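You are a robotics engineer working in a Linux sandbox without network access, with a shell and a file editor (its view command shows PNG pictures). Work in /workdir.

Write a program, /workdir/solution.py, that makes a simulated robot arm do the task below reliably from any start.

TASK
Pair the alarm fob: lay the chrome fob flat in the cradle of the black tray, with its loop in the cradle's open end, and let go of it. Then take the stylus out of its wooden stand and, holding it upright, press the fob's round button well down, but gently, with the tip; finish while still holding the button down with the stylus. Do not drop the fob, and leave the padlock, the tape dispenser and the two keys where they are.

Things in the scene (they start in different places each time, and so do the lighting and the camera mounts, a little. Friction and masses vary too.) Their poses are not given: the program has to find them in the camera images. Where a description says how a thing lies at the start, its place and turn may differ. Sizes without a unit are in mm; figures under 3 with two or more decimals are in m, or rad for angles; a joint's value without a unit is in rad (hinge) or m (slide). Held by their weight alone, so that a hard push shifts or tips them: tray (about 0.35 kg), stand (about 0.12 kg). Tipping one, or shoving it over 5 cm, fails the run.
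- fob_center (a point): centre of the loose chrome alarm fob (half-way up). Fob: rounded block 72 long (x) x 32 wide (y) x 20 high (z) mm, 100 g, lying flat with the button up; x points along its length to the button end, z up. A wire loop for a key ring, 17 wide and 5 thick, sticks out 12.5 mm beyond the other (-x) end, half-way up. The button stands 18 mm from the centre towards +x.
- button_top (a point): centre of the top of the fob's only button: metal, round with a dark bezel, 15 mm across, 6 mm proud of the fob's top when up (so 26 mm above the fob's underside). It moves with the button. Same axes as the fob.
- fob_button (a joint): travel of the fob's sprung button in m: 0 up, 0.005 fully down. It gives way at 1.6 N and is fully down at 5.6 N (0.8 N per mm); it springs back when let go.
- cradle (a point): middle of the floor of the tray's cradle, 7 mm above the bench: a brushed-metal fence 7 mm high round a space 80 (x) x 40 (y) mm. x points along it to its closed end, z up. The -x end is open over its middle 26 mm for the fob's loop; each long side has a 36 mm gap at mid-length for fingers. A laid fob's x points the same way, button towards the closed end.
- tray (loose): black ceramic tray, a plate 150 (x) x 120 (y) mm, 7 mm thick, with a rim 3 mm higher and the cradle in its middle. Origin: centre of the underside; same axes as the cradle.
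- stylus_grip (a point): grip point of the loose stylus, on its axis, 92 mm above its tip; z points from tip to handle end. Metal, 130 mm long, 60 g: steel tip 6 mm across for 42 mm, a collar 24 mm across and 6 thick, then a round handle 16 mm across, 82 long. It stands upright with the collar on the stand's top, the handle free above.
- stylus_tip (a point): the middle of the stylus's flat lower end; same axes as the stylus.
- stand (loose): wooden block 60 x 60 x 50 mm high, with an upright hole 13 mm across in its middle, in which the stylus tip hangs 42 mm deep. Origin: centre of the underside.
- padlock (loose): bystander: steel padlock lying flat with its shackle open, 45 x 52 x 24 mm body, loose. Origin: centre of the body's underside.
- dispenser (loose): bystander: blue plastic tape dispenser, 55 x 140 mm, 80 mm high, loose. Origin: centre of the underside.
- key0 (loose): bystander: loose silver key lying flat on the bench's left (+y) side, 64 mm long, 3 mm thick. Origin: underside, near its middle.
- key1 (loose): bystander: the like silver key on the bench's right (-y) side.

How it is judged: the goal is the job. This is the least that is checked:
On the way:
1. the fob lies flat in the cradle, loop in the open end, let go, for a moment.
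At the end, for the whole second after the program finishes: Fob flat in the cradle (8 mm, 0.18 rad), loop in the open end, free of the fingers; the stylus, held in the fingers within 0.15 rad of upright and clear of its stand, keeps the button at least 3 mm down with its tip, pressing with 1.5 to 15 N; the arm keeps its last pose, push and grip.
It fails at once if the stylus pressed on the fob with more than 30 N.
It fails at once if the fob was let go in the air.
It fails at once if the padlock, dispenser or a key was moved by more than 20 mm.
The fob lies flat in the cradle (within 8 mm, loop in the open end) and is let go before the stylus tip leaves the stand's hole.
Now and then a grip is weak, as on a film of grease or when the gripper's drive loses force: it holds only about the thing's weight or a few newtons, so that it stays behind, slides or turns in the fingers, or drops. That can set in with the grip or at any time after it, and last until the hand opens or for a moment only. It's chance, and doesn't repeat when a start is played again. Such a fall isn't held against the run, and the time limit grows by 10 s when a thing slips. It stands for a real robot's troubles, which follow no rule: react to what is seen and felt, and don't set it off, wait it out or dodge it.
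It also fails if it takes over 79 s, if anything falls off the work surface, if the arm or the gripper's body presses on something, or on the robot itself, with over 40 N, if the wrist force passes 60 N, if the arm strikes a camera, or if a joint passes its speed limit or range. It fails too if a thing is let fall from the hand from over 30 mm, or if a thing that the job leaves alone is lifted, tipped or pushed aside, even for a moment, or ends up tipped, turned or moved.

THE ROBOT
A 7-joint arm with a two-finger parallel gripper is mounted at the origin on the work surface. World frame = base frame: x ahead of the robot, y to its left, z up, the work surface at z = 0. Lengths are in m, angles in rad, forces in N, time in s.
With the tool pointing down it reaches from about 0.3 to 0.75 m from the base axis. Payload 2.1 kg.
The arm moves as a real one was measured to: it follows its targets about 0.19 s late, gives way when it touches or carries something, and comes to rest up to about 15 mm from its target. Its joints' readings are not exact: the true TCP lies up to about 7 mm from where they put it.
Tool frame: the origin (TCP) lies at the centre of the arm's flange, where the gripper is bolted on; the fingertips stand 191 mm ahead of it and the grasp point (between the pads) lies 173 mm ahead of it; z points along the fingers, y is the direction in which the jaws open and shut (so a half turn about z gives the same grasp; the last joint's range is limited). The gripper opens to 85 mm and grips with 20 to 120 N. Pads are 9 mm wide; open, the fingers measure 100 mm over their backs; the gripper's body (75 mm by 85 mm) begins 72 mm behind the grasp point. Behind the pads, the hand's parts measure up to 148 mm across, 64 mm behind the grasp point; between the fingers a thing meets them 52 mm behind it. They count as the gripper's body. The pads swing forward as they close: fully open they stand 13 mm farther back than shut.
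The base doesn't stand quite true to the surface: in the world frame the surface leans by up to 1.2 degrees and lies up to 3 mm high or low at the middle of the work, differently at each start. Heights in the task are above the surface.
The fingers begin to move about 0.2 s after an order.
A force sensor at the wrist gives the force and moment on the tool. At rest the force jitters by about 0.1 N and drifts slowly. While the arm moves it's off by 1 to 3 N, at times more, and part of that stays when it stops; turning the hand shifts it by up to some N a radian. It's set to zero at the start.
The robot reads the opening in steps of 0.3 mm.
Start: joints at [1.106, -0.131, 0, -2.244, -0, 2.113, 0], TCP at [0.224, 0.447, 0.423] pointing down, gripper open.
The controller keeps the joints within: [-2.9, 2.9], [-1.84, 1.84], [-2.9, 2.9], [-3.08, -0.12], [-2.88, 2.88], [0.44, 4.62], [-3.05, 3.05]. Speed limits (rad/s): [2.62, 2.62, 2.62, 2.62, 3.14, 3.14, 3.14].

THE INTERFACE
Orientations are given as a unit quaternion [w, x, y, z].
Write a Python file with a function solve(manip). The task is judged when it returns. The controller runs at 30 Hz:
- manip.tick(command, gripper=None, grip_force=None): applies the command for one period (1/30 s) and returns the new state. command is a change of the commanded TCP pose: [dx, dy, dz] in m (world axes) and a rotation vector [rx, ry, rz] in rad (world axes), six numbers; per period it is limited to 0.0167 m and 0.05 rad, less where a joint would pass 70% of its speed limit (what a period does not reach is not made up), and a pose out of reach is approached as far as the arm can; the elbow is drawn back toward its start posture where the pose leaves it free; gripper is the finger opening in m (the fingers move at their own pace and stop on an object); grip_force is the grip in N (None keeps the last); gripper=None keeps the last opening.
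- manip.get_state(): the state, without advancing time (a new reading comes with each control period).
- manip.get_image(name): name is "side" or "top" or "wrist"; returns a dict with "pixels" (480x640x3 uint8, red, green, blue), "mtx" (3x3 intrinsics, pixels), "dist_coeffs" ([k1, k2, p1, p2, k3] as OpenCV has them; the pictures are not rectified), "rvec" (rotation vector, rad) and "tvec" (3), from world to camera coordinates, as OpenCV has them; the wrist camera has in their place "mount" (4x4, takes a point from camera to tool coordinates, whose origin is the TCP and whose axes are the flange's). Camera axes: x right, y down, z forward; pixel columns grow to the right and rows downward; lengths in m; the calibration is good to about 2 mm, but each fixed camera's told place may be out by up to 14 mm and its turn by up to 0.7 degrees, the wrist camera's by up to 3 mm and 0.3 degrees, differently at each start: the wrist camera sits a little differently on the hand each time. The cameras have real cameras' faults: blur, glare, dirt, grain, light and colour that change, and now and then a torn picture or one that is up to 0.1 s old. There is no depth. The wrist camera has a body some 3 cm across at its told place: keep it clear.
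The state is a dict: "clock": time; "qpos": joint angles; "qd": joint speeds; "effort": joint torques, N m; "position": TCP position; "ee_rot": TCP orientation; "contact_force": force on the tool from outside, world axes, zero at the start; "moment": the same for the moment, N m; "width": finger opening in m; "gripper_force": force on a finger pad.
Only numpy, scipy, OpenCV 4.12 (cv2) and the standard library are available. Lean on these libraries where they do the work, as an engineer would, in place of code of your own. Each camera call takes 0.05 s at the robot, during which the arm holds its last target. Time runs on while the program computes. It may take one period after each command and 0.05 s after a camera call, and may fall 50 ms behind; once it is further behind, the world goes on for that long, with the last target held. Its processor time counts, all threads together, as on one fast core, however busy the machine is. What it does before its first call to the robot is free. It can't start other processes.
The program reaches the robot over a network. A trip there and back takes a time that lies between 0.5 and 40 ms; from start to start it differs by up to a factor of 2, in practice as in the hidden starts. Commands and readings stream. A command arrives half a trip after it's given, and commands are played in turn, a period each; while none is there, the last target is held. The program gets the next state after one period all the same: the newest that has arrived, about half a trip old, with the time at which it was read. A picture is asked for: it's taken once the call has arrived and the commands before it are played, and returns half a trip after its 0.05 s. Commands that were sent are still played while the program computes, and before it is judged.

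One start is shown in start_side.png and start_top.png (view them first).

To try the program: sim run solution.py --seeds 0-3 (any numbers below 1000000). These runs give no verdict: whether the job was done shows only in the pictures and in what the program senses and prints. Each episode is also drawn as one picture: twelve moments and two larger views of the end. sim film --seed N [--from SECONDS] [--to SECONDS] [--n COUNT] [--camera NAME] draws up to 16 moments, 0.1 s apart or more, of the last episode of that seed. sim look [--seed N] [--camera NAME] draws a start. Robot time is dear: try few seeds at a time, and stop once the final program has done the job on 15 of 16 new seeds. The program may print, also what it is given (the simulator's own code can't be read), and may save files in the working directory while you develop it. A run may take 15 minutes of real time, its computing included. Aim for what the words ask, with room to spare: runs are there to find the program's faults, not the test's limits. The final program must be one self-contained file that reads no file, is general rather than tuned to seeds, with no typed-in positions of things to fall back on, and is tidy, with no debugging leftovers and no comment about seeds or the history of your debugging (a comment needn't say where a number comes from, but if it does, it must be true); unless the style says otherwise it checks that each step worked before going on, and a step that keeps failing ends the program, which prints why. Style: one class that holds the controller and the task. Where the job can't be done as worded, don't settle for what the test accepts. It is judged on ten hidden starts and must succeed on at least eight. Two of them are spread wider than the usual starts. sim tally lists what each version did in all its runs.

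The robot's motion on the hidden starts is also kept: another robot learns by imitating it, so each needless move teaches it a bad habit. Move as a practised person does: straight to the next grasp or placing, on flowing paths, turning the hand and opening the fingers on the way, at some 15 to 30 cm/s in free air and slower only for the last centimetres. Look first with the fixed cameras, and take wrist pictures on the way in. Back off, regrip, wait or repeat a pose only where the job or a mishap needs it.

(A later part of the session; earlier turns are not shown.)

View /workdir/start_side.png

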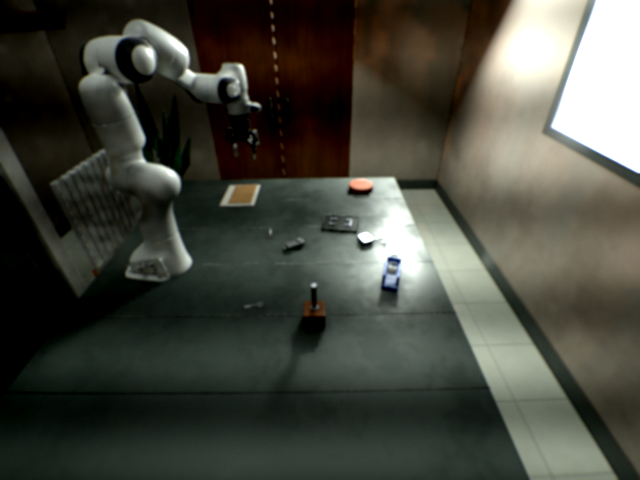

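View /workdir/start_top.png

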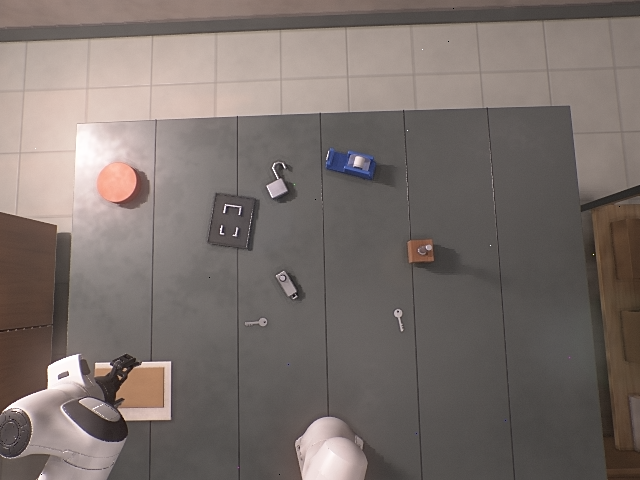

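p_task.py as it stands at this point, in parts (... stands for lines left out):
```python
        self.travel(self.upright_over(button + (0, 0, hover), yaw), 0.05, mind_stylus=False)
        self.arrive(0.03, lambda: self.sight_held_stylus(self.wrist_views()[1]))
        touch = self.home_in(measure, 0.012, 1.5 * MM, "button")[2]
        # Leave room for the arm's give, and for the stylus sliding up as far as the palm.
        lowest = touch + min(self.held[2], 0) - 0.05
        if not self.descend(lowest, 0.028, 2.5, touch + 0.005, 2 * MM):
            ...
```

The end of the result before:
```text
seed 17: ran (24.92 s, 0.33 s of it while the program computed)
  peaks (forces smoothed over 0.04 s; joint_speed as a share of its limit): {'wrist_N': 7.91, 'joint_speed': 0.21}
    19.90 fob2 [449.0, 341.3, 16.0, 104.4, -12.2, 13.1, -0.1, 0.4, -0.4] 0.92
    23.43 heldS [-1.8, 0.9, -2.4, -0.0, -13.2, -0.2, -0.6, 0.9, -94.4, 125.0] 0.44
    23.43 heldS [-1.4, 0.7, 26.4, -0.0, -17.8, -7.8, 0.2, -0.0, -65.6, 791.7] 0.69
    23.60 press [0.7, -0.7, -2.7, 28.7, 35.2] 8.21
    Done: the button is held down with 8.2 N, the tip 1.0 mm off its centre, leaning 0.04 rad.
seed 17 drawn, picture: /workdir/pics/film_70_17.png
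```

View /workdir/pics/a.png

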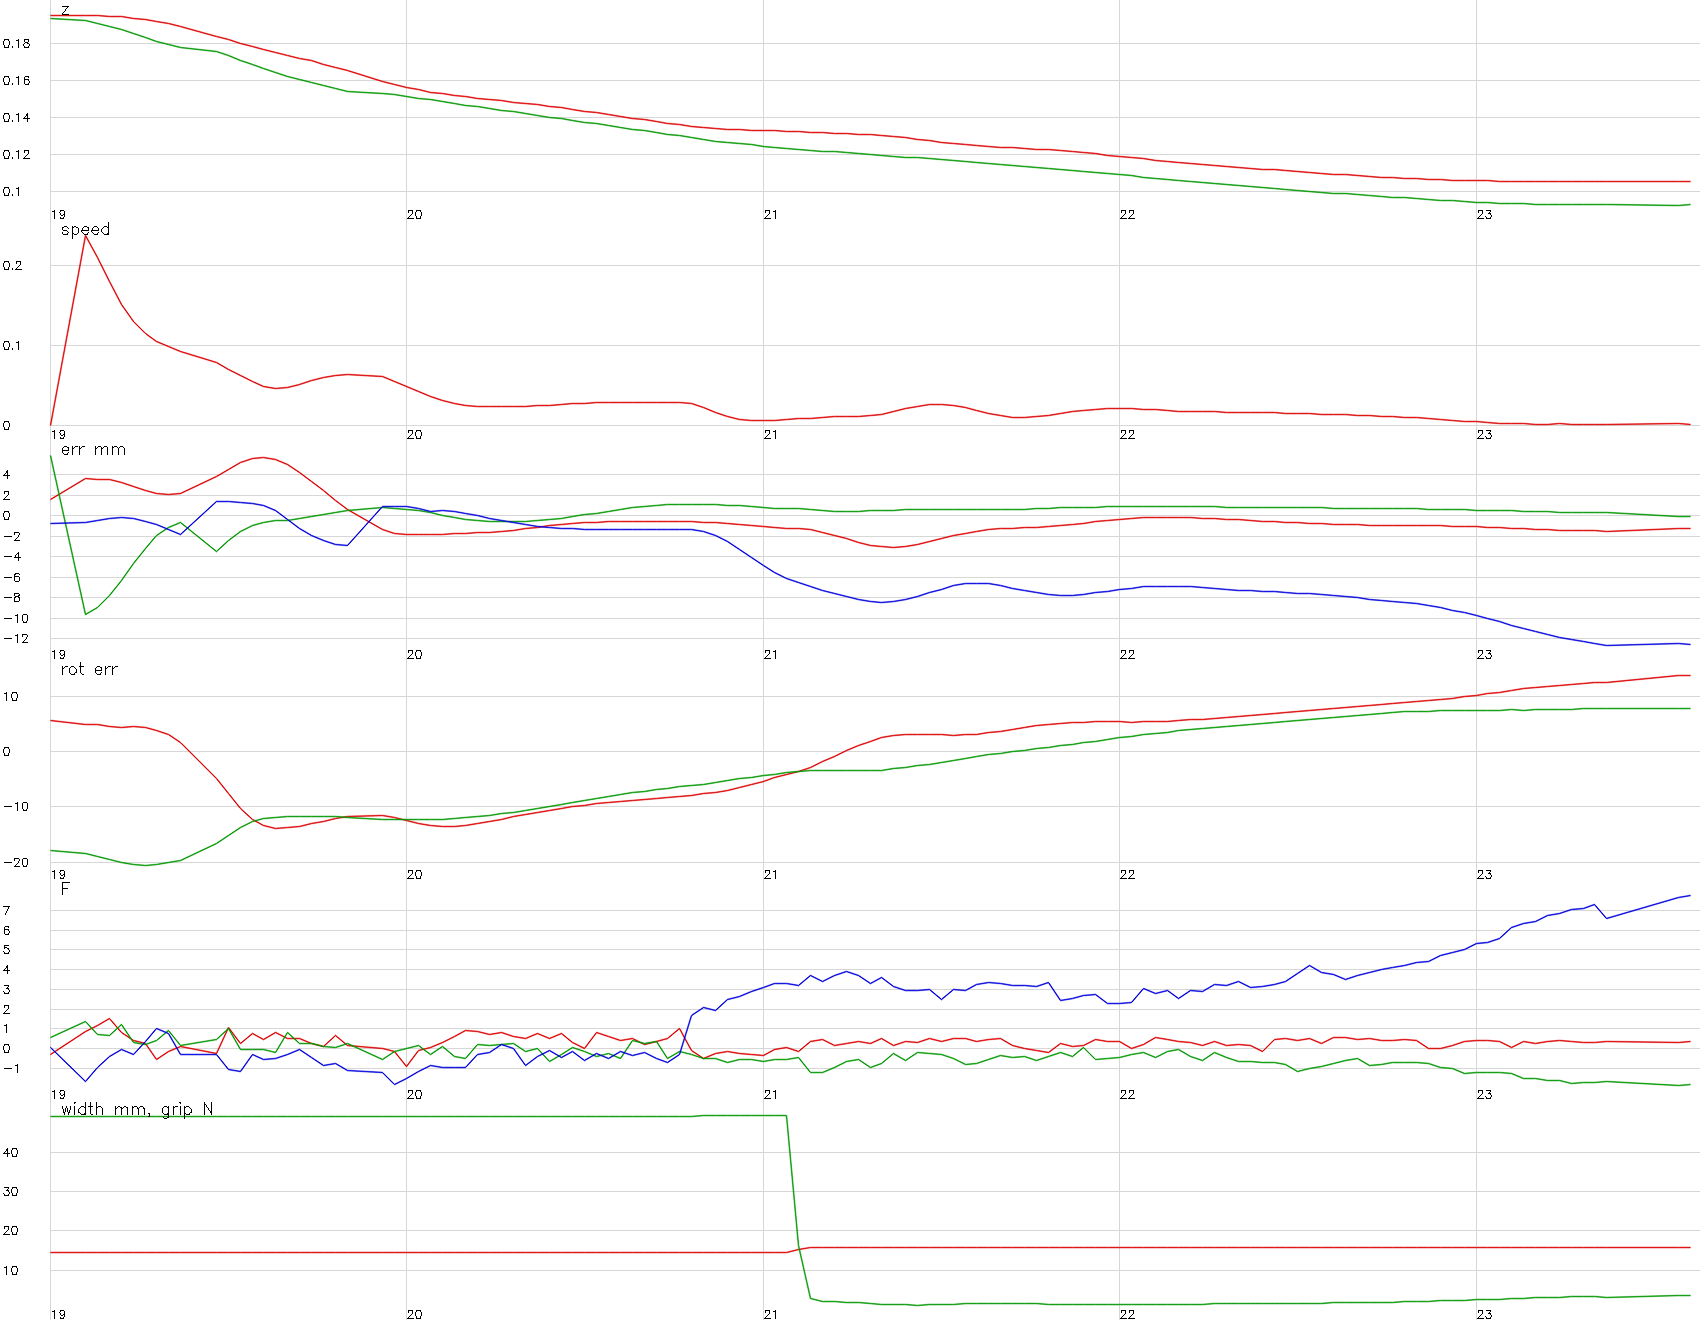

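```bash
cd /workdir; python3 - <<'E'
s=open('p_task.py').read()
s=s.replace("for the stylus sliding up as far as the palm.","for a weakly held stylus sliding up to its collar.").replace("0) - 0.05\n","0) - 0.058\n")
open('p_task.py','w').write(s)
E
cat p_vision.py p_task.py | grep -v '#DBG' > solution.py; wc solution.py; awk 'length>110' solution.py; sed -n '70,330p' solution.py
```

```bash
cd /workdir; sed -n '330,690p' solution.py
```

```bash
cd /workdir; sed -n '690,1100p' solution.py
```

```text
 1130  6381 52557 solution.py
    """A level circle, or the arc of it that faces the wrist camera in the hand's frame."""
    angles = np.pi + 0.23 + np.linspace(-span / 2, span / 2, count + 1)
    radius = radius / np.cos(span / count / 2)
    corners = [(x + radius * np.cos(a), radius * np.sin(a), z) for a in angles]
    return polyline(corners, polarity, slack, step=np.inf)


def mirrored(edges):
    """The edges together with their mirror image in y."""
    return np.vstack([edges, edges * [1, -1, 1, -1, 1, -1, 1, 1]])


def grey(pixels):
    return cv2.cvtColor(pixels, cv2.COLOR_RGB2GRAY)


def blue(pixels):
    return pixels[..., 2].copy()


def woodiness(pixels):
    red, blue_part = pixels[..., 0], pixels[..., 2]
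    return 255 * (red - blue_part) / (red + blue_part + 30)


def behind_rod(points, eye, start, end, radius):
    """Which points a rod from start to end hides from the eye."""
    shares = np.linspace(0, 1, 30)[:, None]
    centres = np.asarray(start) + shares * np.subtract(end, start) - eye
    rays = points - eye
    distance = np.linalg.norm(rays, axis=1, keepdims=True)
    along = rays / distance @ centres.T
    return np.any((along < distance) & ((centres ** 2).sum(1) - along ** 2 < radius ** 2), axis=1)


def stand_hides(points, eye):
    """All but the stand's outline against the bench, and what lies behind the stylus."""
    on_side = np.abs(points[:, :2]) > 29.9 * MM
    faces_eye = np.any(on_side & (np.sign(points[:, :2]) * eye[:2] > 30 * MM), axis=1)
    return ((faces_eye == (points[:, 2] > MM))
            | behind_rod(points, eye, (0, 0, 64 * MM), (0, 0, 138 * MM), 9 * MM))


def stylus_hides(points, eye):
    """What lies behind the handle."""
    return (points[:, 2] < 125 * MM) & behind_rod(points, eye, (0, 0, 54 * MM), (0, 0, 125 * MM), 8 * MM)


def collar_hides(points, eye):
    """What the held stylus's collar hides of its tip."""
    collar = (0, 0, -47 * MM)
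    return (points[:, 2] < -52 * MM) & behind_rod(points, eye, collar, collar, 11.5 * MM)


def thing(edges, colour=grey, hides=None):
    """A model: its edges, the mix of colours they show best in, and which it hides itself."""
    return SimpleNamespace(edges=np.vstack(edges), colour=colour, hides=hides)


# Origins: the middle of the underside for fob, tray and stand; the tip for the stylus.
FOB = thing([
    circle(18, 26, 7.4, 1, 0.25),
    circle(18, 20.5, 10.0, -1, 0.25),
    rectangle(-34.5, 34.5, -14.5, 14.5, 19, 1, 1.0),
    polyline([(-40, 8, 11), (-48, 8, 11), (-48, -8, 11), (-40, -8, 11)], 1, 0.5, 2),
    polyline([(-40, -4, 11), (-44, -4, 11), (-44, 4, 11), (-40, 4, 11)], 1, 0.5, 2)])
TRAY = thing([
    mirrored(polyline([(45, 0, 14), (45, 25, 14), (18, 25, 14), (18, 20, 14), (40, 20, 14),
                       (40, 0, 14)], 1, 0.3)),
    mirrored(polyline([(-18, 25, 14), (-45, 25, 14), (-45, 13, 14), (-40, 13, 14),
                       (-40, 20, 14), (-18, 20, 14), (-18, 25, 14)], 1, 0.3)),
    rectangle(-75, 75, -60, 60, 10, 0, 0.7, 10)])
STAND = thing([rectangle(-30, 30, -30, 30, 50, 1, 0.4), rectangle(-30, 30, -30, 30, 0, 1, 0.5),
               circle(0, 56, 11.8, -1, 0.9)], woodiness, stand_hides)
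STYLUS = thing([circle(0, 130, 7.9, 1, 0.3), circle(0, 48, 11.8, 1, 0.5)], blue, stylus_hides)
# The stylus between the fingers as the wrist camera sees it; origin at the grip point.
HANDLE_BAND = thing([circle(0, 34, 7.8, 1, 0.3, 12, 2.4), circle(0, 30, 7.8, -1, 0.3, 12, 2.4)])
HELD_STYLUS = thing([
    HANDLE_BAND.edges,
    circle(0, 38, 7.6, 0, 0.3, 8, 2.0) * [-1, -1, 1, -1, -1, 1, 1, 1],
    circle(0, -44, 11.5, 1, 0.4, 16, 3.8),
    circle(0, -50, 11.5, 0, 0.6, 8, 2.2),
    circle(0, -92, 2.9, 0, 0.3, 8, 3.0),
    polyline([(0.7, -2.9, -92), (0.7, -2.9, -56)], 0, 0.3),
    polyline([(-0.7, 2.9, -92), (-0.7, 2.9, -56)], 0, 0.3)], grey, collar_hides)
# A fallen stylus; origin on the bench below its middle, x towards the handle's end.
LYING_STYLUS = thing([
    mirrored(polyline([(65, 0, 8), (65, 7.5, 8), (-17, 7.5, 12)], 0, 0.7, 4)),
    mirrored(polyline([(-17, 8, 12), (-17, 11.5, 12), (-23, 11.5, 12), (-23, 3.5, 12)], 0, 0.7, 1.5)),
    mirrored(polyline([(-23, 2.8, 12), (-65, 2.8, 14), (-65, 0, 14)], 0, 0.5, 4)),
    polyline([(57, -5, 15), (57, 5, 15)], 1, 0.5, 1.2),
    polyline([(61, 5, 15), (61, -5, 15)], 1, 0.5, 1.2)])
# The outline of the fully open fingers, in the hand's frame.
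FINGERS = thing([mirrored(np.vstack([
    polyline([(5.7, -43.4, 36.8), (4.5, -42.7, -5)], 0, 0.4),
    polyline([(4.5, -42.7, -5), (-4.5, -42.7, -5), (-3.2, -50, -6.4)], 0, 0.3, 1.5),
    polyline([(-3.2, -50, -6.4), (-3.5, -49.9, 3.4)], 0, 0.4),
    polyline([(-7.2, -50.4, 10.6), (-6.4, -51.2, 45.4)], 0, 0.4),
    polyline([(-6.2, -51.1, 18.4), (-5.6, -55, 17.2), (-5.7, -57.1, 21.6), (-5.9, -57, 37.5)],
             0, 0.3, 1.5)]))])


# ----------------------------------------------------------------------------------- vision

def make_view(image, to_camera):
    """A picture with the transform that takes points into its camera's frame."""
    return SimpleNamespace(pixels=image["pixels"], mtx=np.asarray(image["mtx"], float),
                           dist=np.asarray(image["dist_coeffs"], float), to_camera=to_camera,
                           eye=np.linalg.inv(to_camera)[:3, 3], hidden=None)


def project(view, points):
    return cv2.projectPoints(apply(view.to_camera, points), np.zeros(3), np.zeros(3),
                             view.mtx, view.dist)[0][:, 0]


def sample(image, spots):
    return cv2.remap(image, spots.astype(np.float32), None, cv2.INTER_LINEAR)


def gradients(image, blur):
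    image = cv2.GaussianBlur(image, (0, 0), blur)
    return cv2.Sobel(image, cv2.CV_32F, 1, 0) / 8, cv2.Sobel(image, cv2.CV_32F, 0, 1) / 8


def fit_edges(view, model, guess, spread, search=0.0, variants=(0.0,)):
    """Fit a model's pose to a picture; returns the pose and the share of its edges found.

    spread says how far each part of the guess may be off, search how far to look for the thing
    sideways, and variants which changes to the guess to try.
    """
    guess, spread = np.array(guess, float), np.array(spread, float)
    pose, edges = guess.copy(), model.edges
    height, width = view.pixels.shape[:2]

    def outline(pose):
        frame = matrix(pose)
        spots = project(view, apply(frame, edges[:, :3]))
        along = project(view, apply(frame, edges[:, :3] + MM * edges[:, 3:6])) - spots
        along /= np.linalg.norm(along, axis=1, keepdims=True) + 1e-9
        return spots, np.c_[along[:, 1], -along[:, 0]]

    def motion(pose, spots):
        """How the spots move with each part of the pose."""
        moved = [project(view, apply(matrix(pose + d), edges[:, :3])) for d in np.eye(6) * 1e-4]
        return np.stack([(m - spots) / 1e-4 for m in moved], axis=-1)

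    def strength(field, spots, normals):
        slope = (sample(field[0], spots) * normals[:, :1] + sample(field[1], spots) * normals[:, 1:])
        return np.where(edges[:, 6:7] == 0, np.abs(slope), slope * edges[:, 6:7])

    spots, _ = outline(pose)
    keep = np.all((spots > 4) & (spots < [width - 4, height - 4]), axis=1)
    if view.hidden is not None:
        keep &= ~view.hidden(apply(matrix(pose), edges[:, :3]))
    if model.hides is not None:
        keep &= ~model.hides(edges[:, :3], apply(np.linalg.inv(matrix(pose)), view.eye))
    if keep.sum() < 15:
        return pose, 0.0
    edges, spots = edges[keep], spots[keep]
    scale = view.mtx[0, 0] / apply(view.to_camera @ matrix(pose), edges[:, :3])[:, 2].mean()
    margin = search * scale + (25 if len(variants) < 10 else 120)
    low = np.maximum(spots.min(0) - margin, 0).astype(int)
    high = np.minimum(spots.max(0) + margin, [width, height]).astype(int)
    image = model.colour(view.pixels[low[1]:high[1], low[0]:high[0]].astype(np.float32))

    if search or len(variants) > 1:
        field = gradients(image, 1.8)
        size = cv2.magnitude(*field)
        size += 3 * np.median(size[::4, ::4]) + 0.2
        field = field[0] / size, field[1] / size
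        steps = 2.5 * np.arange(-int(search * scale / 2.5), int(search * scale / 2.5) + 1)
        shifts = np.stack(np.meshgrid(steps, steps), axis=-1).reshape(-1, 2).astype(np.float32)
        trials = []
        for variant in variants:
            trial = pose + variant
            spots, normals = outline(trial)
            score = strength(field, (spots - low).astype(np.float32)[:, None] + shifts,
                             normals.astype(np.float32)).mean(0)
            trials.append((score.max(), trial, spots, shifts[score.argmax()]))
        _, pose, spots, shift = max(trials, key=lambda trial: trial[0])
        pose[:2] += np.linalg.solve(motion(pose, spots)[:, :, :2].mean(0), shift)

    field = gradients(image, 0.9)
    noise = 2.5 * np.median(cv2.magnitude(*field)[::4, ::4]) + 0.3
    slack = edges[:, 7] * scale
    # Two more unknowns: bright parts bloom, and a rounded edge shows further in or out.
    swell = np.c_[edges[:, 6] * 0.7, (edges[:, 7] >= MM) * 1.5 * slack]
    stiffness = np.r_[spread ** -2, 1, 1]
    for reach in (6.0, 4.0, 2.5, 2.0):
        spots, normals = outline(pose)
        window = reach + slack
        offsets = np.linspace(-1, 1, 25) * window[:, None]
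        profile = strength(field, spots[:, None] - low + offsets[..., None] * normals[:, None],
                           normals)
        rated = np.sqrt(np.maximum(profile, 0)) * (1 - 0.4 * np.linspace(-1, 1, 25) ** 2)
        peaks = (profile[:, 1:-1] >= profile[:, :-2]) & (profile[:, 1:-1] > profile[:, 2:])
        rows, best = np.arange(len(edges)), (rated[:, 1:-1] * peaks).argmax(1) + 1
        before, peak, after = (profile[rows, best + k] for k in (-1, 0, 1))
        found = peaks[rows, best - 1] & (peak > noise)
        fraction = 0.5 * (before - after) / np.minimum(before - 2 * peak + after, -1e-6)
        miss = offsets[rows, best] + np.clip(fraction, -1, 1) * window / 12
        jacobian = np.c_[np.einsum("ni,nij->nj", normals, motion(pose, spots)), swell]
        change = np.zeros(8)
        for _ in range(5):
            left = miss - jacobian @ change
            weight = found / (slack ** 2 + left ** 2) / 3
            change = np.linalg.solve(jacobian.T * weight @ jacobian + np.diag(stiffness),
                                     jacobian.T * weight @ miss + stiffness * np.r_[guess - pose, 0, 0])
        pose = pose + change[:6]
    left = miss - jacobian @ change
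    return pose, float(np.mean(found & (np.abs(left) < 0.5 + 1.5 * slack)))


def box(x, y, length, width):
    return (np.abs(x) < length / 2) & (np.abs(y) < width / 2)


def fob_pattern(x, y):
    radius = np.hypot(x - 18, y)
    body = box(x, y, 72, 32) + 0.7 * (box(x + 42, y, 12.5, 17) & ~box(x + 40, y, 8, 8))
    return np.where(radius < 7.5, 1.4, np.where(radius < 11, -0.8, body))


def tray_pattern(x, y):
    fence = box(x, y, 90, 50) & ~box(x, y, 80, 40) & (np.abs(x) > 18) & ((x > 0) | (np.abs(y) > 13))
    return fence - 0.25 * box(x, y, 150, 120)


def stand_pattern(x, y):
    return box(x, y, 60, 60) - 0.7 * (np.hypot(x, y) < 12)


def stylus_pattern(x, y):
    return ((box(x - 24, y, 82, 12) | box(x + 20, y, 6, 22) | box(x + 44, y, 42, 5))
            - 1.5 * box(x - 59, y, 4, 16))


CELL = 2 * MM


def detail(plan):
    return cv2.GaussianBlur(plan, (0, 0), 0.7) - cv2.GaussianBlur(plan, (0, 0), 6)


def templates(pattern, half, yaws, prepare):
    """The pattern (a function of x and y in mm) drawn at each yaw, half cells to each side."""
    x, y = np.meshgrid(*[(np.arange(-4 * half, 4 * half + 4) - 1.5) * CELL / MM / 4] * 2)
    drawn = [pattern(np.cos(a) * x + np.sin(a) * y, np.cos(a) * y - np.sin(a) * x) for a in yaws]
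    return SimpleNamespace(half=half, yaws=yaws, images=[
        prepare(cv2.resize(d.astype(np.float32), (2 * half + 1,) * 2, interpolation=cv2.INTER_AREA))
        for d in drawn])


FOB.height, TRAY.height, STAND.height = 20 * MM, 14 * MM, 50 * MM
FOB.templates = templates(fob_pattern, 27, np.arange(36) * np.pi / 18, detail)
TRAY.templates = templates(tray_pattern, 35, np.arange(40) * np.pi / 20, detail)
LYING_STYLUS.height = 12 * MM
LYING_STYLUS.templates = templates(stylus_pattern, 38, np.arange(72) * np.pi / 36, detail)
STAND.templates = templates(stand_pattern, 30, np.arange(9) * np.pi / 18, np.copy)
```

```text


def plan_view(view, area, z):
    """The picture as a map of the level z; area is (x0, x1, y0, y1), columns run along x."""
    to_cells = np.array([[CELL, 0, area[0]], [0, CELL, area[2]], [0, 0, z], [0, 0, 1]])
    size = int((area[1] - area[0]) / CELL), int((area[3] - area[2]) / CELL)
    maps = cv2.initUndistortRectifyMap(view.mtx, view.dist, np.linalg.inv(view.to_camera[:3] @ to_cells),
                                       np.eye(3), size, cv2.CV_32FC1)
    return cv2.remap(view.pixels, *maps, cv2.INTER_LINEAR,
                     borderMode=cv2.BORDER_REPLICATE).astype(np.float32)


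def find(view, model, area, floor=0.0):
    """Search an area for a thing that stands at height floor; returns its pose and the match."""
    plan = plan_view(view, area, floor + model.height)
    if model.colour is woodiness:
        plan = cv2.GaussianBlur((plan[..., 0] - plan[..., 2]) / (plan.sum(2) + 60), (0, 0), 1)
    else:
        plan = detail(plan.mean(2))
    bank = model.templates
    scores = np.array([cv2.matchTemplate(plan, t, cv2.TM_CCOEFF_NORMED) for t in bank.images])
    k, row, column = np.unravel_index(scores.argmax(), scores.shape)
    near = scores[:, max(row - 1, 0):row + 2, max(column - 1, 0):column + 2].max(axis=(1, 2))
    before, peak, after = near.take([k - 1, k, k + 1], mode="wrap")
    yaw = bank.yaws[k] + bank.yaws[1] * 0.5 * (before - after) / min(before - 2 * peak + after, -1e-6)
    return level(area[0] + (column + bank.half) * CELL, area[2] + (row + bank.half) * CELL,
                 floor, wrap(yaw)), float(peak)


# ------------------------------------------------------------------------ controller and task

PERIOD = 1 / 30
LAG_TICKS = 6                      # how late the arm follows its targets
PICTURE_AGE = 0.065                # of a picture when the camera call returns
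TOOL_FROM_HAND = np.array([[1, 0, 0, 0], [0, -1, 0, 0], [0, 0, -1, 0.173], [0, 0, 0, 1.0]])
HAND_FROM_TOOL = np.linalg.inv(TOOL_FROM_HAND)
XY, Z, TURN = [0, 1], [2], [3, 4, 5]

SPEED, TURN_SPEED, RAMP = 0.26, 1.2, 0.6
WRIST_RANGE = 2.95                 # usable turn of the last joint
WORK_AREA = (0.22, 0.86, -0.60, 0.60)
GRIP, FIRM_GRIP = 50.0, 90.0
FOB_OPENING, SMALL_OPENING = 0.060, 0.050
FOB_WIDTH, HANDLE_WIDTH = 32 * MM, 16 * MM

FOB_GRASP = 21.5 * MM              # grasp point above the fob's underside: fingertips 5 mm up
FOB_CORE = np.array([(-26, 0, 12), (26, 0, 12)]) * MM
CRADLE_FLOOR = 7 * MM
BUTTON = np.array([18, 0, 26]) * MM
GRIP_TO_TIP = np.array([0, 0, -92]) * MM
TIP_IN_STAND = 8 * MM
OVER_STYLUS = 0.18                 # grasp point height at which the fingers clear the stylus
FALLEN_TILT = 0.7                  # of the hand when it takes a fallen stylus
FALLEN_REACH = 8 * MM              # how far ahead of the grasp point it then crosses the pads
PRESS_FORCE = 8.0
BUMP_FORCE = 22.0

ON_BENCH = (0.02, 0.02, 0.01, 0.1, 0.012, 0.012)
SMALL_TURNS = [level(0, 0, 0, a) for a in (-0.06, 0.0, 0.06)]

# The arm: link length, link offset and twist of each joint, and a model of its springiness.
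LINKS = [(0, 0.333, 0), (0, 0, -1), (0, 0.316, 1), (0.0825, 0, 1), (-0.0825, 0.384, -1), (0, 0, 1),
         (0.088, 0.107, 1)]
JOINT_STIFFNESS = np.diag([40.0, 30, 50, 25, 35, 25, 10])
TOOL_STIFFNESS = np.diag([750.0] * 3 + [15.0] * 3)
FRICTION = np.array([0, 0.35, 0, 0.95, 0, 0.38, 0])    # N m, made up for in the pitching joints


def arm_jacobian(joints):
    """How the TCP moves and turns with each joint."""
    frame, frames = np.eye(4), []
    for (length, offset, twist), angle in zip(LINKS, joints):
        c, s, flat = np.cos(angle), np.sin(angle), 1 - abs(twist)
        frame = frame @ [[c, -s, 0, length], [s * flat, c * flat, -twist, -twist * offset],
                         [s * twist, c * twist, flat, flat * offset], [0, 0, 0, 1]]
        frames.append(frame)
    axes, origins = np.array(frames)[:, :3, 2], np.array(frames)[:, :3, 3]
    return np.vstack([np.cross(axes, origins[-1] - origins).T, axes.T])


def fit_either_way(view, model, guess, search):
    """Fit a thing that has fallen, trying it both ways round."""
    spread = (0.02, 0.02, 0.005, 0.1, 0.04, 0.04)
    return max((fit_edges(view, model, level(*guess[:3], guess[3] + turn), spread, search, SMALL_TURNS)
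                for turn in (0, np.pi)), key=lambda fit: fit[1])


def difference(new, old):
    """The shift and rotation vector that take one frame to another."""
    return np.r_[new[:3, 3] - old[:3, 3], Rotation.from_matrix(new[:3, :3] @ old[:3, :3].T).as_rotvec()]


def slips(pose, slides, turns):
    """The changes of a held thing's pose when it turns between the pads and slides along its z."""
    return [np.array([slide * np.sin(pose[4] + turn), 0, slide * np.cos(pose[4] + turn), 0, turn, 0])
            for slide in slides for turn in turns]


class FobPairing:
    """Drives the arm along a sum of smooth, overlapping strokes and works through the task.

    A step that goes wrong raises RuntimeError; run() then recovers and tries again.
    """

    def __init__(self, manip):
        self.manip = manip
        self.state = manip.get_state()
        self.hand = self.read_hand()
        self.commanded = self.wanted = self.hand @ HAND_FROM_TOOL
        self.sliding = np.zeros(7)             # which way each joint was last driven, -1 to 1
        self.time = 0.0
        self.goal = pose_of(self.hand)         # where the strokes under way will end
        self.strokes = []
        self.floor = None                      # height the hand is sinking to, if any
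        self.sink_limit = self.sink_speed = 0.0
        self.point = np.zeros(3)               # the point of the hand's frame that is steered
        self.trim, self.error = np.zeros(2), np.zeros(2)
        self.trimming = True
        self.references = deque([self.goal.copy()] * LAG_TICKS, maxlen=LAG_TICKS)
        self.track = deque([(self.state["clock"], self.goal.copy())], maxlen=10)
        self.forces = deque([np.zeros(3)] * 12, maxlen=12)
        self.rest_force = 0.0                  # upward force read just before a touch
        self.bumped_at = -np.inf
        self.left_at = None                    # where the hand last parted from a thing
        self.stylus_stands = True              # None: to be judged by where it was lost
        self.opening, self.grip = None, GRIP
        self.holding = None                    # width of the thing between the fingers
        self.held = None                       # its pose in the hand's frame
        self.gripped = None                    # the stylus's pose there when it last settled
        self.mount_error = np.eye(4)
        self.fob = self.tray = self.stand = self.fob_in_tray = None

    # ---- motion

    def read_hand(self):
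        tool = np.eye(4)
        tool[:3, :3] = Rotation.from_quat(self.state["ee_rot"], scalar_first=True).as_matrix()
        tool[:3, 3] = self.state["position"]
        return tool @ TOOL_FROM_HAND

    def sense(self, state):
        self.state = state
        self.hand = self.read_hand()
        pose = pose_of(self.hand)
        pose[3] = self.track[-1][1][3] + wrap(pose[3] - self.track[-1][1][3])
        self.track.append((state["clock"], pose))

    def force(self):
        """The wrist force, with the spikes of the last few readings taken out."""
        return np.median(list(self.forces)[-5:], axis=0)

    @staticmethod
    def progress(t, duration):
        """Share of a stroke done after time t: smooth ramps with a steady speed between them."""
        ramp = min(RAMP, duration / 2)

        def covered(t):
            u = np.clip(t / ramp, 0, 1)
            return ramp * (u ** 3 - u ** 4 / 2) + np.maximum(t - ramp, 0)

        return (covered(t) - covered(t - duration + ramp)) / (duration - ramp)

    def reference(self):
        self.strokes = [s for s in self.strokes if self.time < s[0] + s[1]]
        return self.goal - sum(step * (1 - self.progress(self.time - start, duration))
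                               for start, duration, step in self.strokes)

    def stroke(self, axes, values, duration, delay=0.0):
        """Add a stroke that brings some axes of the hand's pose to new values."""
        step = np.zeros(6)
        step[axes] = values - self.goal[axes]
        self.goal = self.goal + step
        self.strokes.append((self.time + delay, duration, step))

    def sink(self, floor, limit):
        """Let the hand sink to a height, slowing as it gets there; may be changed on the way."""
        self.floor, self.sink_limit = floor, limit

    def lift(self, height, duration):
        self.floor, self.sink_speed, self.trimming = None, 0.0, True
        self.stroke(Z, self.goal[2] + height, duration)

    def halt(self):
        """Drop all motion under way."""
        self.goal = self.reference()
        self.strokes, self.floor, self.sink_speed = [], None, 0.0

    def remaining(self):
        return max([start + duration - self.time for start, duration, _ in self.strokes], default=0)

    def lead_friction(self, wanted):
        """Move a TCP target ahead by what the joints' friction would keep the arm behind."""
        jacobian = arm_jacobian(self.state["qpos"])
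        step = np.linalg.pinv(jacobian, 0.01) @ difference(wanted, self.wanted)
        self.wanted = wanted
        self.sliding += (np.sign(step) - self.sliding) * np.minimum(np.abs(step) / 0.003, 0.2)
        stiffness = JOINT_STIFFNESS + jacobian.T @ TOOL_STIFFNESS @ jacobian
        lead = jacobian @ np.linalg.solve(stiffness, FRICTION * self.sliding)
        target = wanted.copy()
        target[:3, 3] += lead[:3]
        target[:3, :3] = Rotation.from_rotvec(lead[3:]).as_matrix() @ wanted[:3, :3]
        return target

    def make_up(self):
        """Give back, once the arm is slow and free, motion that its limits have cut off."""
        due = self.references[0]
        step = np.abs(self.references[1] - due) / PERIOD
        if not self.trimming or step[:3].max() > 0.04 or step[3:].max() > 0.1 or self.force()[2] > 2:
            return np.zeros(6)
        error = difference(matrix(due), self.hand)
        usual = np.array([0.012, 0.012, 0.008, 0.04, 0.04, 0.04])
        return 2.5 * PERIOD * (error - np.clip(error, -usual, usual))

    def tick(self):
        """One control period, with a watch on the wrist force and on the grip."""
        self.time += PERIOD
        if self.floor is not None:
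            room = max(self.goal[2] - self.floor, 0)
            wanted = min(self.sink_limit, np.sqrt(0.2 * room), 6 * room + 0.006)
            self.sink_speed += np.clip(wanted - self.sink_speed, -0.4 * PERIOD, 0.25 * PERIOD)
            self.goal[2] -= min(self.sink_speed * PERIOD, room)
        reference = self.reference()
        target = self.lead_friction(matrix(reference + level(*self.trim, 0)) @ HAND_FROM_TOOL)
        command, self.commanded = difference(target, self.commanded) + self.make_up(), target
        self.sense(self.manip.tick(command, self.opening, self.grip))
        self.forces.append(np.asarray(self.state["contact_force"]))

        # Near the end of a move, an integrator trims out the sideways error that friction leaves.
        due = self.references[0]
        speed = np.linalg.norm((self.references[1] - due)[:2]) / PERIOD
        self.references.append(reference)
        if self.trimming:
            error = self.offset_to(due) if speed < 0.05 else np.zeros(2)
            change = 2.8 * error if speed < 0.05 else -3.0 * self.trim
            self.trim = np.clip(self.trim + PERIOD * change + 0.25 * (error - self.error), -0.015, 0.015)
            self.error = error

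        if self.holding:
            if self.state["width"] > self.holding - 5 * MM:
                self.left_at = self.hand[:3, 3].copy()
            if self.state["gripper_force"] < 0.65 * GRIP:
                self.grip = FIRM_GRIP
            if self.state["width"] < self.holding / 4:
                self.holding = None
                raise RuntimeError("it slipped out of the fingers")
        if np.linalg.norm(self.force()) > BUMP_FORCE and self.time > self.bumped_at + 1.5:
            self.bumped_at = self.time
            self.halt()
            self.goal[:3] += 0.5 * (self.hand[:3, 3] - self.goal[:3]).clip(-0.018, 0.018)
            raise RuntimeError("the hand bumped into something")

    def offset_to(self, pose):
        """How far the steered point still has to go sideways to be as in the given pose."""
        return (apply(matrix(pose), self.point) - apply(self.hand, self.point))[:2]

    def wait(self, seconds):
        for _ in range(round(seconds / PERIOD)):
            self.tick()

    def wait_until(self, done, seconds):
        for _ in range(round(seconds / PERIOD)):
            if done():
                return
            self.tick()

    def travel(self, pose, delay=0.0, mind_stylus=True):
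        """Plan a straight move to a pose, arching over the standing stylus if it is in the way."""
        start = self.goal.copy()
        duration = RAMP + max(np.linalg.norm(pose[:3] - start[:3]) / SPEED,
                              np.linalg.norm(pose[3:] - start[3:]) / TURN_SPEED, 0.2)
        times = np.arange(0, duration, PERIOD)
        path = start[:2] + self.progress(times, duration)[:, None] * (pose[:2] - start[:2])
        gaps = np.linalg.norm(path - self.stand[:2], axis=1)
        near = times[gaps < min(0.105, gaps[0] - 0.005)]
        if mind_stylus and len(near):
            top = max(self.stand[2] + OVER_STYLUS + (0.01 if self.holding else 0), pose[2])
            if start[2] < top:
                rise = RAMP + (top - start[2]) / SPEED
                delay = max(delay, rise - near[0])
                self.stroke(Z, top, delay + near[0])
            else:
                self.stroke(Z, top, max(near[-1] + 0.2, 0.8), delay)
            if pose[2] < top:
                fall = max(RAMP + (top - pose[2]) / SPEED, duration - near[-1] + 0.2)
                self.stroke(Z, pose[2], fall, delay + near[-1] - 0.2)
        else:
            self.stroke(Z, pose[2], duration, delay)
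        self.stroke(XY + TURN, pose[XY + TURN], duration, delay)

    def arrive(self, drop, on_the_way=None):
        """Run the planned move until it curves into a descent by drop and is slow enough to look."""
        self.wait(self.remaining() - 0.45)
        self.sink(self.goal[2] - drop, 0.1)
        self.wait(0.1)
        if on_the_way:
            on_the_way()
        self.wait(self.remaining() - 0.05)

    def reachable_yaw(self, yaw, place):
        """The yaw nearest to the given one that the last joint allows at a place."""
        bearing = np.arctan2(place[1], place[0])
        return np.clip(yaw, bearing - WRIST_RANGE, bearing + WRIST_RANGE)

    def home_in(self, measure, gate, tolerance, name):
        """Steer by wrist pictures to the pose that measure(search) gives, staying gate above it.

        Returns that pose as soon as two pictures agree on it.
        """
        seen, search = [], 0.025
        for _ in range(9):
            pose = measure(search)
            if pose is None:
                search = min(search + 0.01, 0.05)
                self.wait(0.15)
                continue
            search = 0.02
            pose[3] = self.reachable_yaw(self.goal[3] + wrap(pose[3] - self.goal[3]), pose)
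            agreeing = [p for p in seen[-2:]
                        if np.linalg.norm((p - pose)[:3] * (1, 1, 0.5)) < tolerance]
            seen.append(pose)
            if agreeing:
                pose = (3 * pose + agreeing[-1]) / 4
            step = np.abs(pose - self.goal)
            duration = 0.35 + max(np.linalg.norm(step[:2]) / 0.08, step[3:].max() / 0.6)
            self.stroke(XY + TURN, pose[XY + TURN], duration)
            if self.goal[2] < pose[2] + gate - 6 * MM:
                self.stroke(Z, pose[2] + gate, 0.5)
            self.sink(pose[2] + gate, 0.09)
            if agreeing:
                return pose
            self.wait(max(duration, 0.4) if len(seen) == 1 else 0.2)
        raise RuntimeError(f"the wrist camera doesn't show the {name} clearly")

    def descend(self, z, speed, threshold, gate=np.inf, tolerance=np.inf):
        """Sink to z, passing the height gate only when lined up to within tolerance.

        Ends early, and returns True, when the hand is pushed up with threshold newtons.
        """
        self.rest_force, waited, passed = np.median(self.forces, axis=0)[2], 0.0, False
        while self.force()[2] - self.rest_force < threshold:
            if self.goal[2] <= z + 0.5 * MM:
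                return False
            if not passed:
                self.rest_force = np.median(self.forces, axis=0)[2]
                lined_up = np.linalg.norm(self.offset_to(self.goal)) < tolerance * (1 + waited / 2)
                at_gate = self.goal[2] < gate + 3 * MM
                passed = lined_up and at_gate
                waited += PERIOD * at_gate
                if waited > 2.5:
                    raise RuntimeError("the arm can't line up")
                self.sink(z if lined_up else gate, speed)
            self.tick()
        return True

    def rest_here(self):
        """Stop a descent that has met something and take most of the push off."""
        self.halt()
        self.trimming = False
        self.stroke(Z, max(self.goal[2], self.hand[2, 3] - 2 * MM), 0.2)

    def close_on(self, size, name):
```

```text
    def close_on(self, size, name):
        self.opening, self.grip, self.trimming = 0.0, GRIP, False
        widths = deque(maxlen=3)

        def stopped():
            widths.append(self.state["width"])
            return len(widths) == 3 and widths[0] - widths[-1] < 0.5 * MM and widths[0] < size + 8 * MM

        self.wait_until(stopped, 1.5)
        if abs(self.state["width"] - size) > 5 * MM:
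            raise RuntimeError(f"the fingers didn't close on the {name}")
        self.holding = size

    def open_to(self, opening):
        self.opening, self.holding, self.point = opening, None, np.zeros(3)
        self.wait_until(lambda: self.state["width"] > opening - 8 * MM, 1.0)

    # ---- looking

    def top_view(self):
        image = self.manip.get_image("top")
        to_camera = np.eye(4)
        to_camera[:3, :3] = cv2.Rodrigues(np.asarray(image["rvec"], float))[0]
        to_camera[:3, 3] = np.ravel(image["tvec"])
        return make_view(image, to_camera)

    def wrist_views(self):
        """One wrist picture, as a view of the world and as a view of the hand's frame."""
        image = self.manip.get_image("wrist")
        self.sense(self.manip.get_state())
        clocks, poses = map(np.array, zip(*self.track))
        then = matrix([np.interp(clocks[-1] - PICTURE_AGE, clocks, axis) for axis in poses.T])
        from_hand = np.linalg.inv(image["mount"]) @ TOOL_FROM_HAND @ self.mount_error
        world, own = make_view(image, from_hand @ np.linalg.inv(then)), make_view(image, from_hand)
        world.hidden = lambda points: self.hand_hides(apply(np.linalg.inv(then), points), own.eye)
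        return world, own

    def hand_hides(self, points, eye):
        """Which points of the hand's frame lie behind the gripper or the thing it holds."""
        half = self.state["width"] / 2
        rods = []
        for side in (1, -1):
            rods += [((0, side * (half + 0.004), -0.012), (0, side * (half + 0.006), 0.03), 0.007),
                     ((0, side * (half + 0.012), 0.035), (0, side * 0.03, 0.06), 0.014)]
        if self.holding == FOB_WIDTH:
            rods += [(*apply(matrix(self.held), FOB_CORE), 0.019)]
        elif self.holding:
            rods += [(*apply(matrix(self.held), [(0, 0, -0.046), (0, 0, 0.038)]), 0.012)]
        return np.any([behind_rod(points, eye, *rod) for rod in rods], axis=0)

    def survey(self):
        """Find the wrist camera's seat from the fingers, and the three things from above."""
        for _ in range(4):
            offset, found = fit_edges(self.wrist_views()[1], FINGERS, np.zeros(6),
                                      (0.002, 0.002, 0.002, 0.004, 1e-4, 1e-4), 5 * MM)
            if found > 0.7:
                self.mount_error = matrix(offset)
                break
        for needed in (0.5, 0.5, 0.46, 0.42):
            view = self.top_view()
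            poses, matches = zip(*(find(view, model, WORK_AREA) for model in (FOB, TRAY, STAND)))
            if min(matches) > needed:
                self.fob, self.tray, self.stand = poses
                return
        raise RuntimeError("the top camera doesn't show the fob, the tray and the stand")

    def sight_tray(self, world, search):
        pose, found = fit_edges(world, TRAY, level(*self.tray[:4]), ON_BENCH, search, SMALL_TURNS)
        if found > 0.6:
            self.tray = pose
        return found > 0.6

    # ---- the fob

    def choose_fob_grasp(self):
        """Which way round to take the fob (0 or pi) so that the hand turns least, and its yaw."""
        def cost(flip):
            bearings = [np.arctan2(p[1], p[0]) for p in (self.fob, self.tray)]
            turns = [wrap(p[3] + flip - b) for p, b in zip((self.fob, self.tray), bearings)]
            take, lay = np.add(turns, bearings)
            beyond = np.maximum(np.abs(turns) - WRIST_RANGE + 0.05, 0)
            return abs(take - self.goal[3]) + abs(lay - take) + 0.25 * flip + beyond @ (40, 400), take

        flip = min((0.0, np.pi), key=cost)
        return flip, self.reachable_yaw(cost(flip)[1], self.fob)

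    def pick_fob(self, first):
        flip, yaw = self.choose_fob_grasp()
        rough = self.fob.copy()
        spread = ON_BENCH if first else ON_BENCH[:4] + (0.06, 0.06)

        def measure(search):
            pose, found = fit_edges(self.wrist_views()[0], FOB, level(*self.fob[:4]), spread,
                                    search + 0.008, SMALL_TURNS)
            if found < 0.65:
                return None
            self.fob = pose
            return level(*pose[:2], pose[2] + FOB_GRASP + (0 if first else 2 * MM), pose[3] + flip)

        self.travel(level(*self.fob[:2], self.fob[2] + 0.115, yaw))
        self.opening = FOB_OPENING
        self.arrive(0.035)
        grasp = self.home_in(measure, 0.028, 2.5 * MM, "fob")
        if first:
            # The top camera is off by much the same for everything it sees.
            for other in (self.tray, self.stand):
                other[:3] += (self.fob - rough)[:3] * (1, 1, 0.7)
        if self.descend(grasp[2] - 2 * MM, 0.07, 5.0, grasp[2] + 0.022, 5 * MM):
            self.rest_here()
        self.close_on(FOB_WIDTH, "fob")
        x, _, z = apply(np.linalg.inv(self.hand), self.fob[:3])
        self.held = level(x, 0, z, flip)

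    def sight_held_fob(self, own):
        """Measure how the fob sits in the fingers; it may have slid or turned."""
        for spread, search, variants in (
                ((0.005, 0.001, 0.003, 0.02, 0.1, 0.01), 0.006, slips(self.held, [0], (-0.2, 0, 0.2))),
                ((0.01, 0.001, 0.01, 0.02, 0.3, 0.01), 0.012,
                 slips(self.held, [0], np.arange(-0.9, 1, 0.15)))):
            pose, found = fit_edges(own, FOB, self.held, spread, search, variants)
            if found > 0.65:
                self.held = pose
                return

    def lay_fob(self):
        bearing = np.arctan2(self.tray[1], self.tray[0])
        yaw = self.reachable_yaw(bearing + wrap(self.tray[3] - self.held[3] - bearing), self.tray)

        def measure(search):
            world, own = self.wrist_views()
            self.sight_held_fob(own)
            if not self.sight_tray(world, search):
                return None
            # The hand tilts to level a fob that has turned between the pads.
            tilt = self.held[4] * np.cos(self.held[3])
            pose = level(0, 0, 0, self.tray[3] - self.held[3])
            pose[4] = -np.clip(tilt, -0.5, 0.5) if abs(tilt) > 0.12 else 0.0
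            pose[:3] = self.tray[:3] + (0, 0, CRADLE_FLOOR) - apply(matrix(pose), self.held[:3])
            return pose

        self.lift(max(self.tray[2] + 0.07 - self.goal[2], 0.01), 0.8)
        self.travel(level(*self.tray[:2], self.goal[2] + 0.005, yaw), 0.3)
        self.arrive(0.018)
        for last in (False, True):
            seat = self.home_in(measure, 0.018, 1.5 * MM, "cradle")
            touched = self.descend(seat[2] - 0.016, 0.024, 3.0, seat[2] + 0.011, 2 * MM)
            if not touched:
                raise RuntimeError("the fob didn't meet the cradle's floor")
            self.rest_here()
            if last or self.hand[2, 3] < seat[2] + 5 * MM:
                break
            self.lift(0.028, 0.6)
            self.wait(0.7)
        self.open_to(SMALL_OPENING)

    def fob_is_seated(self):
        """Look whether the fob lies in the cradle, the right way round, and note where."""
        for _ in range(2):
            world, _ = self.wrist_views()
            if not self.sight_tray(world, 0.008):
                continue
            seat = matrix(self.tray) @ matrix(level(0, 0, CRADLE_FLOOR))
            pose, found = fit_edges(world, FOB, pose_of(seat), (0.005, 0.005, 0.001, 0.1, 0.03, 0.03),
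                                    0.008, SMALL_TURNS)
            x, y, _, yaw, pitch, roll = pose_of(np.linalg.inv(seat) @ matrix(pose))
            if (found > 0.55 and abs(x) < 5.5 * MM and abs(y) + 0.03 * abs(yaw) < 5.5 * MM
                    and np.hypot(pitch, roll) < 0.1):
                self.fob, self.fob_in_tray = pose, level(x, y, CRADLE_FLOOR, yaw)
                return True
        return False

    def seat_fob(self, first):
        if self.holding is None:
            if not first and self.refind_fob():
                return
            self.pick_fob(first)
        self.lay_fob()
        if not self.fob_is_seated():
            raise RuntimeError("the fob doesn't lie in the cradle")

    def look_down_on(self, spot, height, opening):
        """Open the empty hand and raise it over a spot; returns the view from there."""
        self.opening, self.point = opening, np.zeros(3)
        self.wait(0.3)
        self.lift(np.clip(height - self.goal[2], 0, 0.05), 0.7)
        self.travel(level(*spot[:2], height, self.reachable_yaw(self.goal[3], spot)), 0.4)
        self.wait(self.remaining() + 0.25)
        return self.wrist_views()[0]

    def search(self, model, world, spot, floor):
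        """Look for a thing near a spot in a wrist view, or else from above with the arm aside."""
        reach = 0.14 + model.templates.half * CELL
        area = spot[0] - reach, spot[0] + reach, spot[1] - reach, spot[1] + reach
        pose, found = fit_either_way(world, model, find(world, model, area, floor)[0], 0.01)
        if found > 0.7:
            return pose
        bearing = np.arctan2(spot[1], spot[0])
        bearing -= 0.6 * np.sign(bearing)
        aside = 0.4 * np.array([np.cos(bearing), np.sin(bearing)])
        self.travel(level(*aside, 0.24, self.reachable_yaw(self.goal[3], aside)))
        self.wait(self.remaining() + 0.2)
        pose, match = find(self.top_view(), model, WORK_AREA, floor)
        if match < 0.45:
            raise RuntimeError("no camera shows it lying as it can be picked up")
        return pose

    def refind_fob(self):
        """Find the fob again after a mishap; True if it turns out to lie in the cradle."""
        spot = self.fob if self.left_at is None else self.left_at
        world = self.look_down_on(spot, self.fob[2] + 0.14, FOB_OPENING)
        self.fob = self.search(FOB, world, spot, self.fob[2])
        return np.linalg.norm((self.fob - self.tray)[:2]) < 0.02 and self.fob_is_seated()

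    # ---- the stylus

    def reach_stylus(self):
        yaw = self.reachable_yaw(self.goal[3], self.stand)

        def measure(search):
            world, _ = self.wrist_views()
            stand, found = fit_edges(world, STAND, level(*self.stand[:4]), ON_BENCH, search, SMALL_TURNS)
            if found < 0.55:
                return None
            self.stand = stand
            stylus, found = fit_edges(world, STYLUS, stand + level(0, 0, TIP_IN_STAND),
                                      (0.002, 0.002, 0.001, 1e-4, 0.015, 0.015), 0.004)
            return level(*apply(matrix(stylus), -GRIP_TO_TIP), yaw) if found > 0.6 else None

        self.opening = SMALL_OPENING
        self.lift(np.clip(self.stand[2] + OVER_STYLUS - self.goal[2], 0, 0.035), 0.7)
        self.travel(level(*self.stand[:2], self.stand[2] + OVER_STYLUS + 0.02, yaw), 0.35)
        self.arrive(0.035)
        grasp = self.home_in(measure, 0.035, 1.5 * MM, "stylus in its stand")
        if self.descend(grasp[2] - 4 * MM, 0.06, 5.0, grasp[2] + 0.008, 3 * MM):
            self.rest_here()
        self.wait_until(lambda: np.linalg.norm(self.offset_to(self.goal)) < 1.6 * MM, 1.5)

    def sight_held_stylus(self, own):
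        """Measure how the stylus sits in the fingers; False if it can't be made out."""
        def attempt(spread, slides, turns):
            pose, found = fit_edges(own, HELD_STYLUS, self.gripped, spread, 0.0,
                                    slips(self.gripped, slides, turns))
            _, band = fit_edges(own, HANDLE_BAND, pose, [3e-4] * 3 + [1e-3] * 3)
            across, _, along = apply(np.linalg.inv(matrix(pose)), np.zeros(3))
            between_pads = abs(across) < 14 * MM and -45 * MM < along < 60 * MM
            return pose if between_pads and (found > 0.68 or (found > 0.45 and band > 0.5)) else None

        pose = attempt((0.0015, 0.001, 0.003, 1e-4, 0.03, 0.008), np.arange(-7.5, 8, 1.5) * MM,
                       np.arange(-2, 3) * 0.02)
        if pose is None:
            pose = attempt((0.003, 0.001, 0.05, 1e-4, 0.3, 0.008),
                           np.arange(-48, 50, 2) * MM, np.arange(-6, 7) * 0.05)
            if pose is None:
                return False
            self.gripped = pose
        if np.linalg.norm(apply(matrix(pose), GRIP_TO_TIP) - self.point) < 4 * MM:
            pose = (pose + self.held) / 2
        self.held, self.point = pose, apply(matrix(pose), GRIP_TO_TIP)
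        return True

    def grip_stylus(self, pose):
        self.close_on(HANDLE_WIDTH, "stylus")
        self.held = self.gripped = pose
        self.point = apply(matrix(pose), GRIP_TO_TIP)

    def set_back(self, z):
        """Break off a lift that began at height z, set the stylus down and let go."""
        self.halt()
        self.wait(0.4)
        if self.descend(z, 0.05, 3.0):
            self.rest_here()
        self.open_to(SMALL_OPENING)
        self.trimming = True

    def draw_stylus(self):
        """Grip the stylus and lift it out of the hole; if it stays behind, take a new grip."""
        z = self.goal[2]
        for _ in range(3):
            self.grip_stylus(np.zeros(6))
            self.halt()
            self.stroke(Z, z + 0.088, 1.2)
            self.wait(0.6)
            self.sight_held_stylus(self.wrist_views()[1])
            self.trimming = True
            if self.held[2] > -12 * MM:
                return
            print(f"{self.state['clock']:.1f} s: the stylus stays behind; taking a new grip")
            self.set_back(z)
            self.descend(z, 0.04, 5.0)
        raise RuntimeError("the stylus keeps sliding in the fingers")

    def reach_fallen_stylus(self):
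        """Reach for the lying stylus with the hand tilted, so that the opposite tilt stands it up."""
        bench = (self.tray[2] + self.stand[2]) / 2
        world = self.look_down_on(self.left_at, bench + 0.22, SMALL_OPENING)
        stylus = self.search(LYING_STYLUS, world, self.left_at, bench)

        def grasp():
            pose = np.array([0, 0, 0, stylus[3], FALLEN_TILT, 0])
            grip_point = apply(matrix(level(*stylus[:4])), (27 * MM, 0, 10 * MM))
            pose[:3] = grip_point + apply(matrix(pose), (0, 0, FALLEN_REACH))
            return pose

        def measure(search):
            pose, found = fit_edges(self.wrist_views()[0], LYING_STYLUS, level(*stylus[:4]),
                                    (0.02, 0.02, 0.004, 0.1, 0.02, 1e-4), search, SMALL_TURNS)
            if found < 0.6:
                return None
            stylus[:] = pose
            return grasp()

        above = grasp() + level(0, 0, 0.11)
        bearing = np.arctan2(above[1], above[0])
        above[3] = self.reachable_yaw(bearing + wrap(above[3] - bearing), above)
        self.travel(above)
        self.arrive(0.03)
        self.wait(0.3)
        low = self.home_in(measure, 0.04, 3 * MM, "fallen stylus")[2]
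        if not self.descend(low + 0.012, 0.07, 4.0, low + 0.025, 4 * MM):
            self.descend(low - 0.015, 0.03, 3.0)
        self.rest_here()

    def raise_fallen_stylus(self):
        z = self.goal[2]
        self.grip_stylus(np.array([0, 0, -FALLEN_REACH, 0, np.pi / 2 - FALLEN_TILT, 0]))
        self.lift(0.15, 1.4)
        self.wait(0.8)
        if not any(self.sight_held_stylus(self.wrist_views()[1]) for _ in range(2)):
            self.set_back(z)
            raise RuntimeError("the stylus doesn't sit in the fingers as it should")

    def upright_over(self, spot, yaw):
        """The hand's pose with the stylus upright and its tip on a spot."""
        pose = level(0, 0, 0, yaw)
        pose[4] = -self.held[4] if abs(self.held[4]) > 0.05 else 0.0
        pose[:3] = spot - apply(matrix(pose) @ matrix(self.held), GRIP_TO_TIP)
        return pose

    def push(self, lowest, ticks):
        """Regulate the downward push until it has been right for some ticks; returns it."""
        steady = 0
        for _ in range(150):
            push = self.force()[2] - self.rest_force
            steady = steady + 1 if abs(push - PRESS_FORCE) < 1.3 else 0
            if steady == ticks:
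                return push
            step = PERIOD * np.clip(0.004 * (PRESS_FORCE - push), -0.025, 0.025)
            self.goal[2] = max(self.goal[2] - step, lowest)
            self.tick()
        raise RuntimeError("the push on the button doesn't settle")

    def press_button(self):
        button = apply(matrix(self.fob), BUTTON)
        yaw, hover = self.reachable_yaw(self.goal[3], button), 0.062
        if abs(self.held[4]) > 0.5:
            # A much tilted hand leans sideways, away from the wrist's singular pose, and comes in
            # low, which keeps the fob in the picture.
            bearing = np.arctan2(button[1], button[0])
            yaw, hover = bearing + np.copysign(1.25, yaw - bearing), 0.045

        def measure(search):
            world, own = self.wrist_views()
            self.sight_held_stylus(own)
            hand_hides, ends = world.hidden, apply(matrix(self.fob), FOB_CORE)
            world.hidden = lambda p: hand_hides(p) | behind_rod(p, world.eye, *ends, 0.014)
            tray, found = fit_edges(world, TRAY, self.tray, (0.01, 0.01, 0.0012, 0.03, 0.008, 0.008),
                                    search / 2)
            if found < 0.6:
                return None
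            world.hidden = hand_hides
            self.fob = pose_of(matrix(tray) @ matrix(self.fob_in_tray))
            pose, found = fit_edges(world, FOB, self.fob, (0.002, 0.002, 0.0007, 0.03, 0.005, 0.005),
                                    0.004)
            if found > 0.6:
                self.fob = pose
            return self.upright_over(apply(matrix(self.fob), BUTTON), yaw)

        self.travel(self.upright_over(button + (0, 0, hover), yaw), 0.05, mind_stylus=False)
        self.arrive(0.03, lambda: self.sight_held_stylus(self.wrist_views()[1]))
        touch = self.home_in(measure, 0.012, 1.5 * MM, "button")[2]
        # Leave room for the arm's give, and for a weakly held stylus sliding up to its collar.
        lowest = touch + min(self.held[2], 0) - 0.058
        if not self.descend(lowest, 0.028, 2.5, touch + 0.005, 2 * MM):
            raise RuntimeError("the stylus met nothing")
        self.halt()
        contact = self.hand[2, 3]
        self.push(lowest, 7)
        self.trimming = False
        self.sight_held_stylus(self.wrist_views()[1])
        push = self.push(lowest, 3)
        lean = np.arccos(np.clip((self.hand @ matrix(self.held))[2, 2], -1, 1))
        miss = np.linalg.norm((apply(self.hand, self.point) - apply(matrix(self.fob), BUTTON))[:2])
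        if lean > 0.12 or miss > 6.5 * MM or contact - self.hand[2, 3] < 1.2 * MM:
            raise RuntimeError("the stylus doesn't hold the button down upright")
        print(f"Done: the button is held down with {push:.1f} N, the tip {miss / MM:.1f} mm off its "
              f"centre, leaning {lean:.2f} rad.")

    def fetch_stylus(self):
        """Take the stylus from where it most likely is; if it isn't there, try the other place next."""
        if self.stylus_stands is None:
            self.stylus_stands = np.linalg.norm(self.left_at[:2] - self.stand[:2]) < 0.015
        stands, self.stylus_stands = self.stylus_stands, not self.stylus_stands
        if stands:
            self.reach_stylus()
        else:
            self.reach_fallen_stylus()
        self.stylus_stands, self.left_at = None, self.hand[:3, 3].copy()
        if stands:
            self.draw_stylus()
        else:
            self.raise_fallen_stylus()
```

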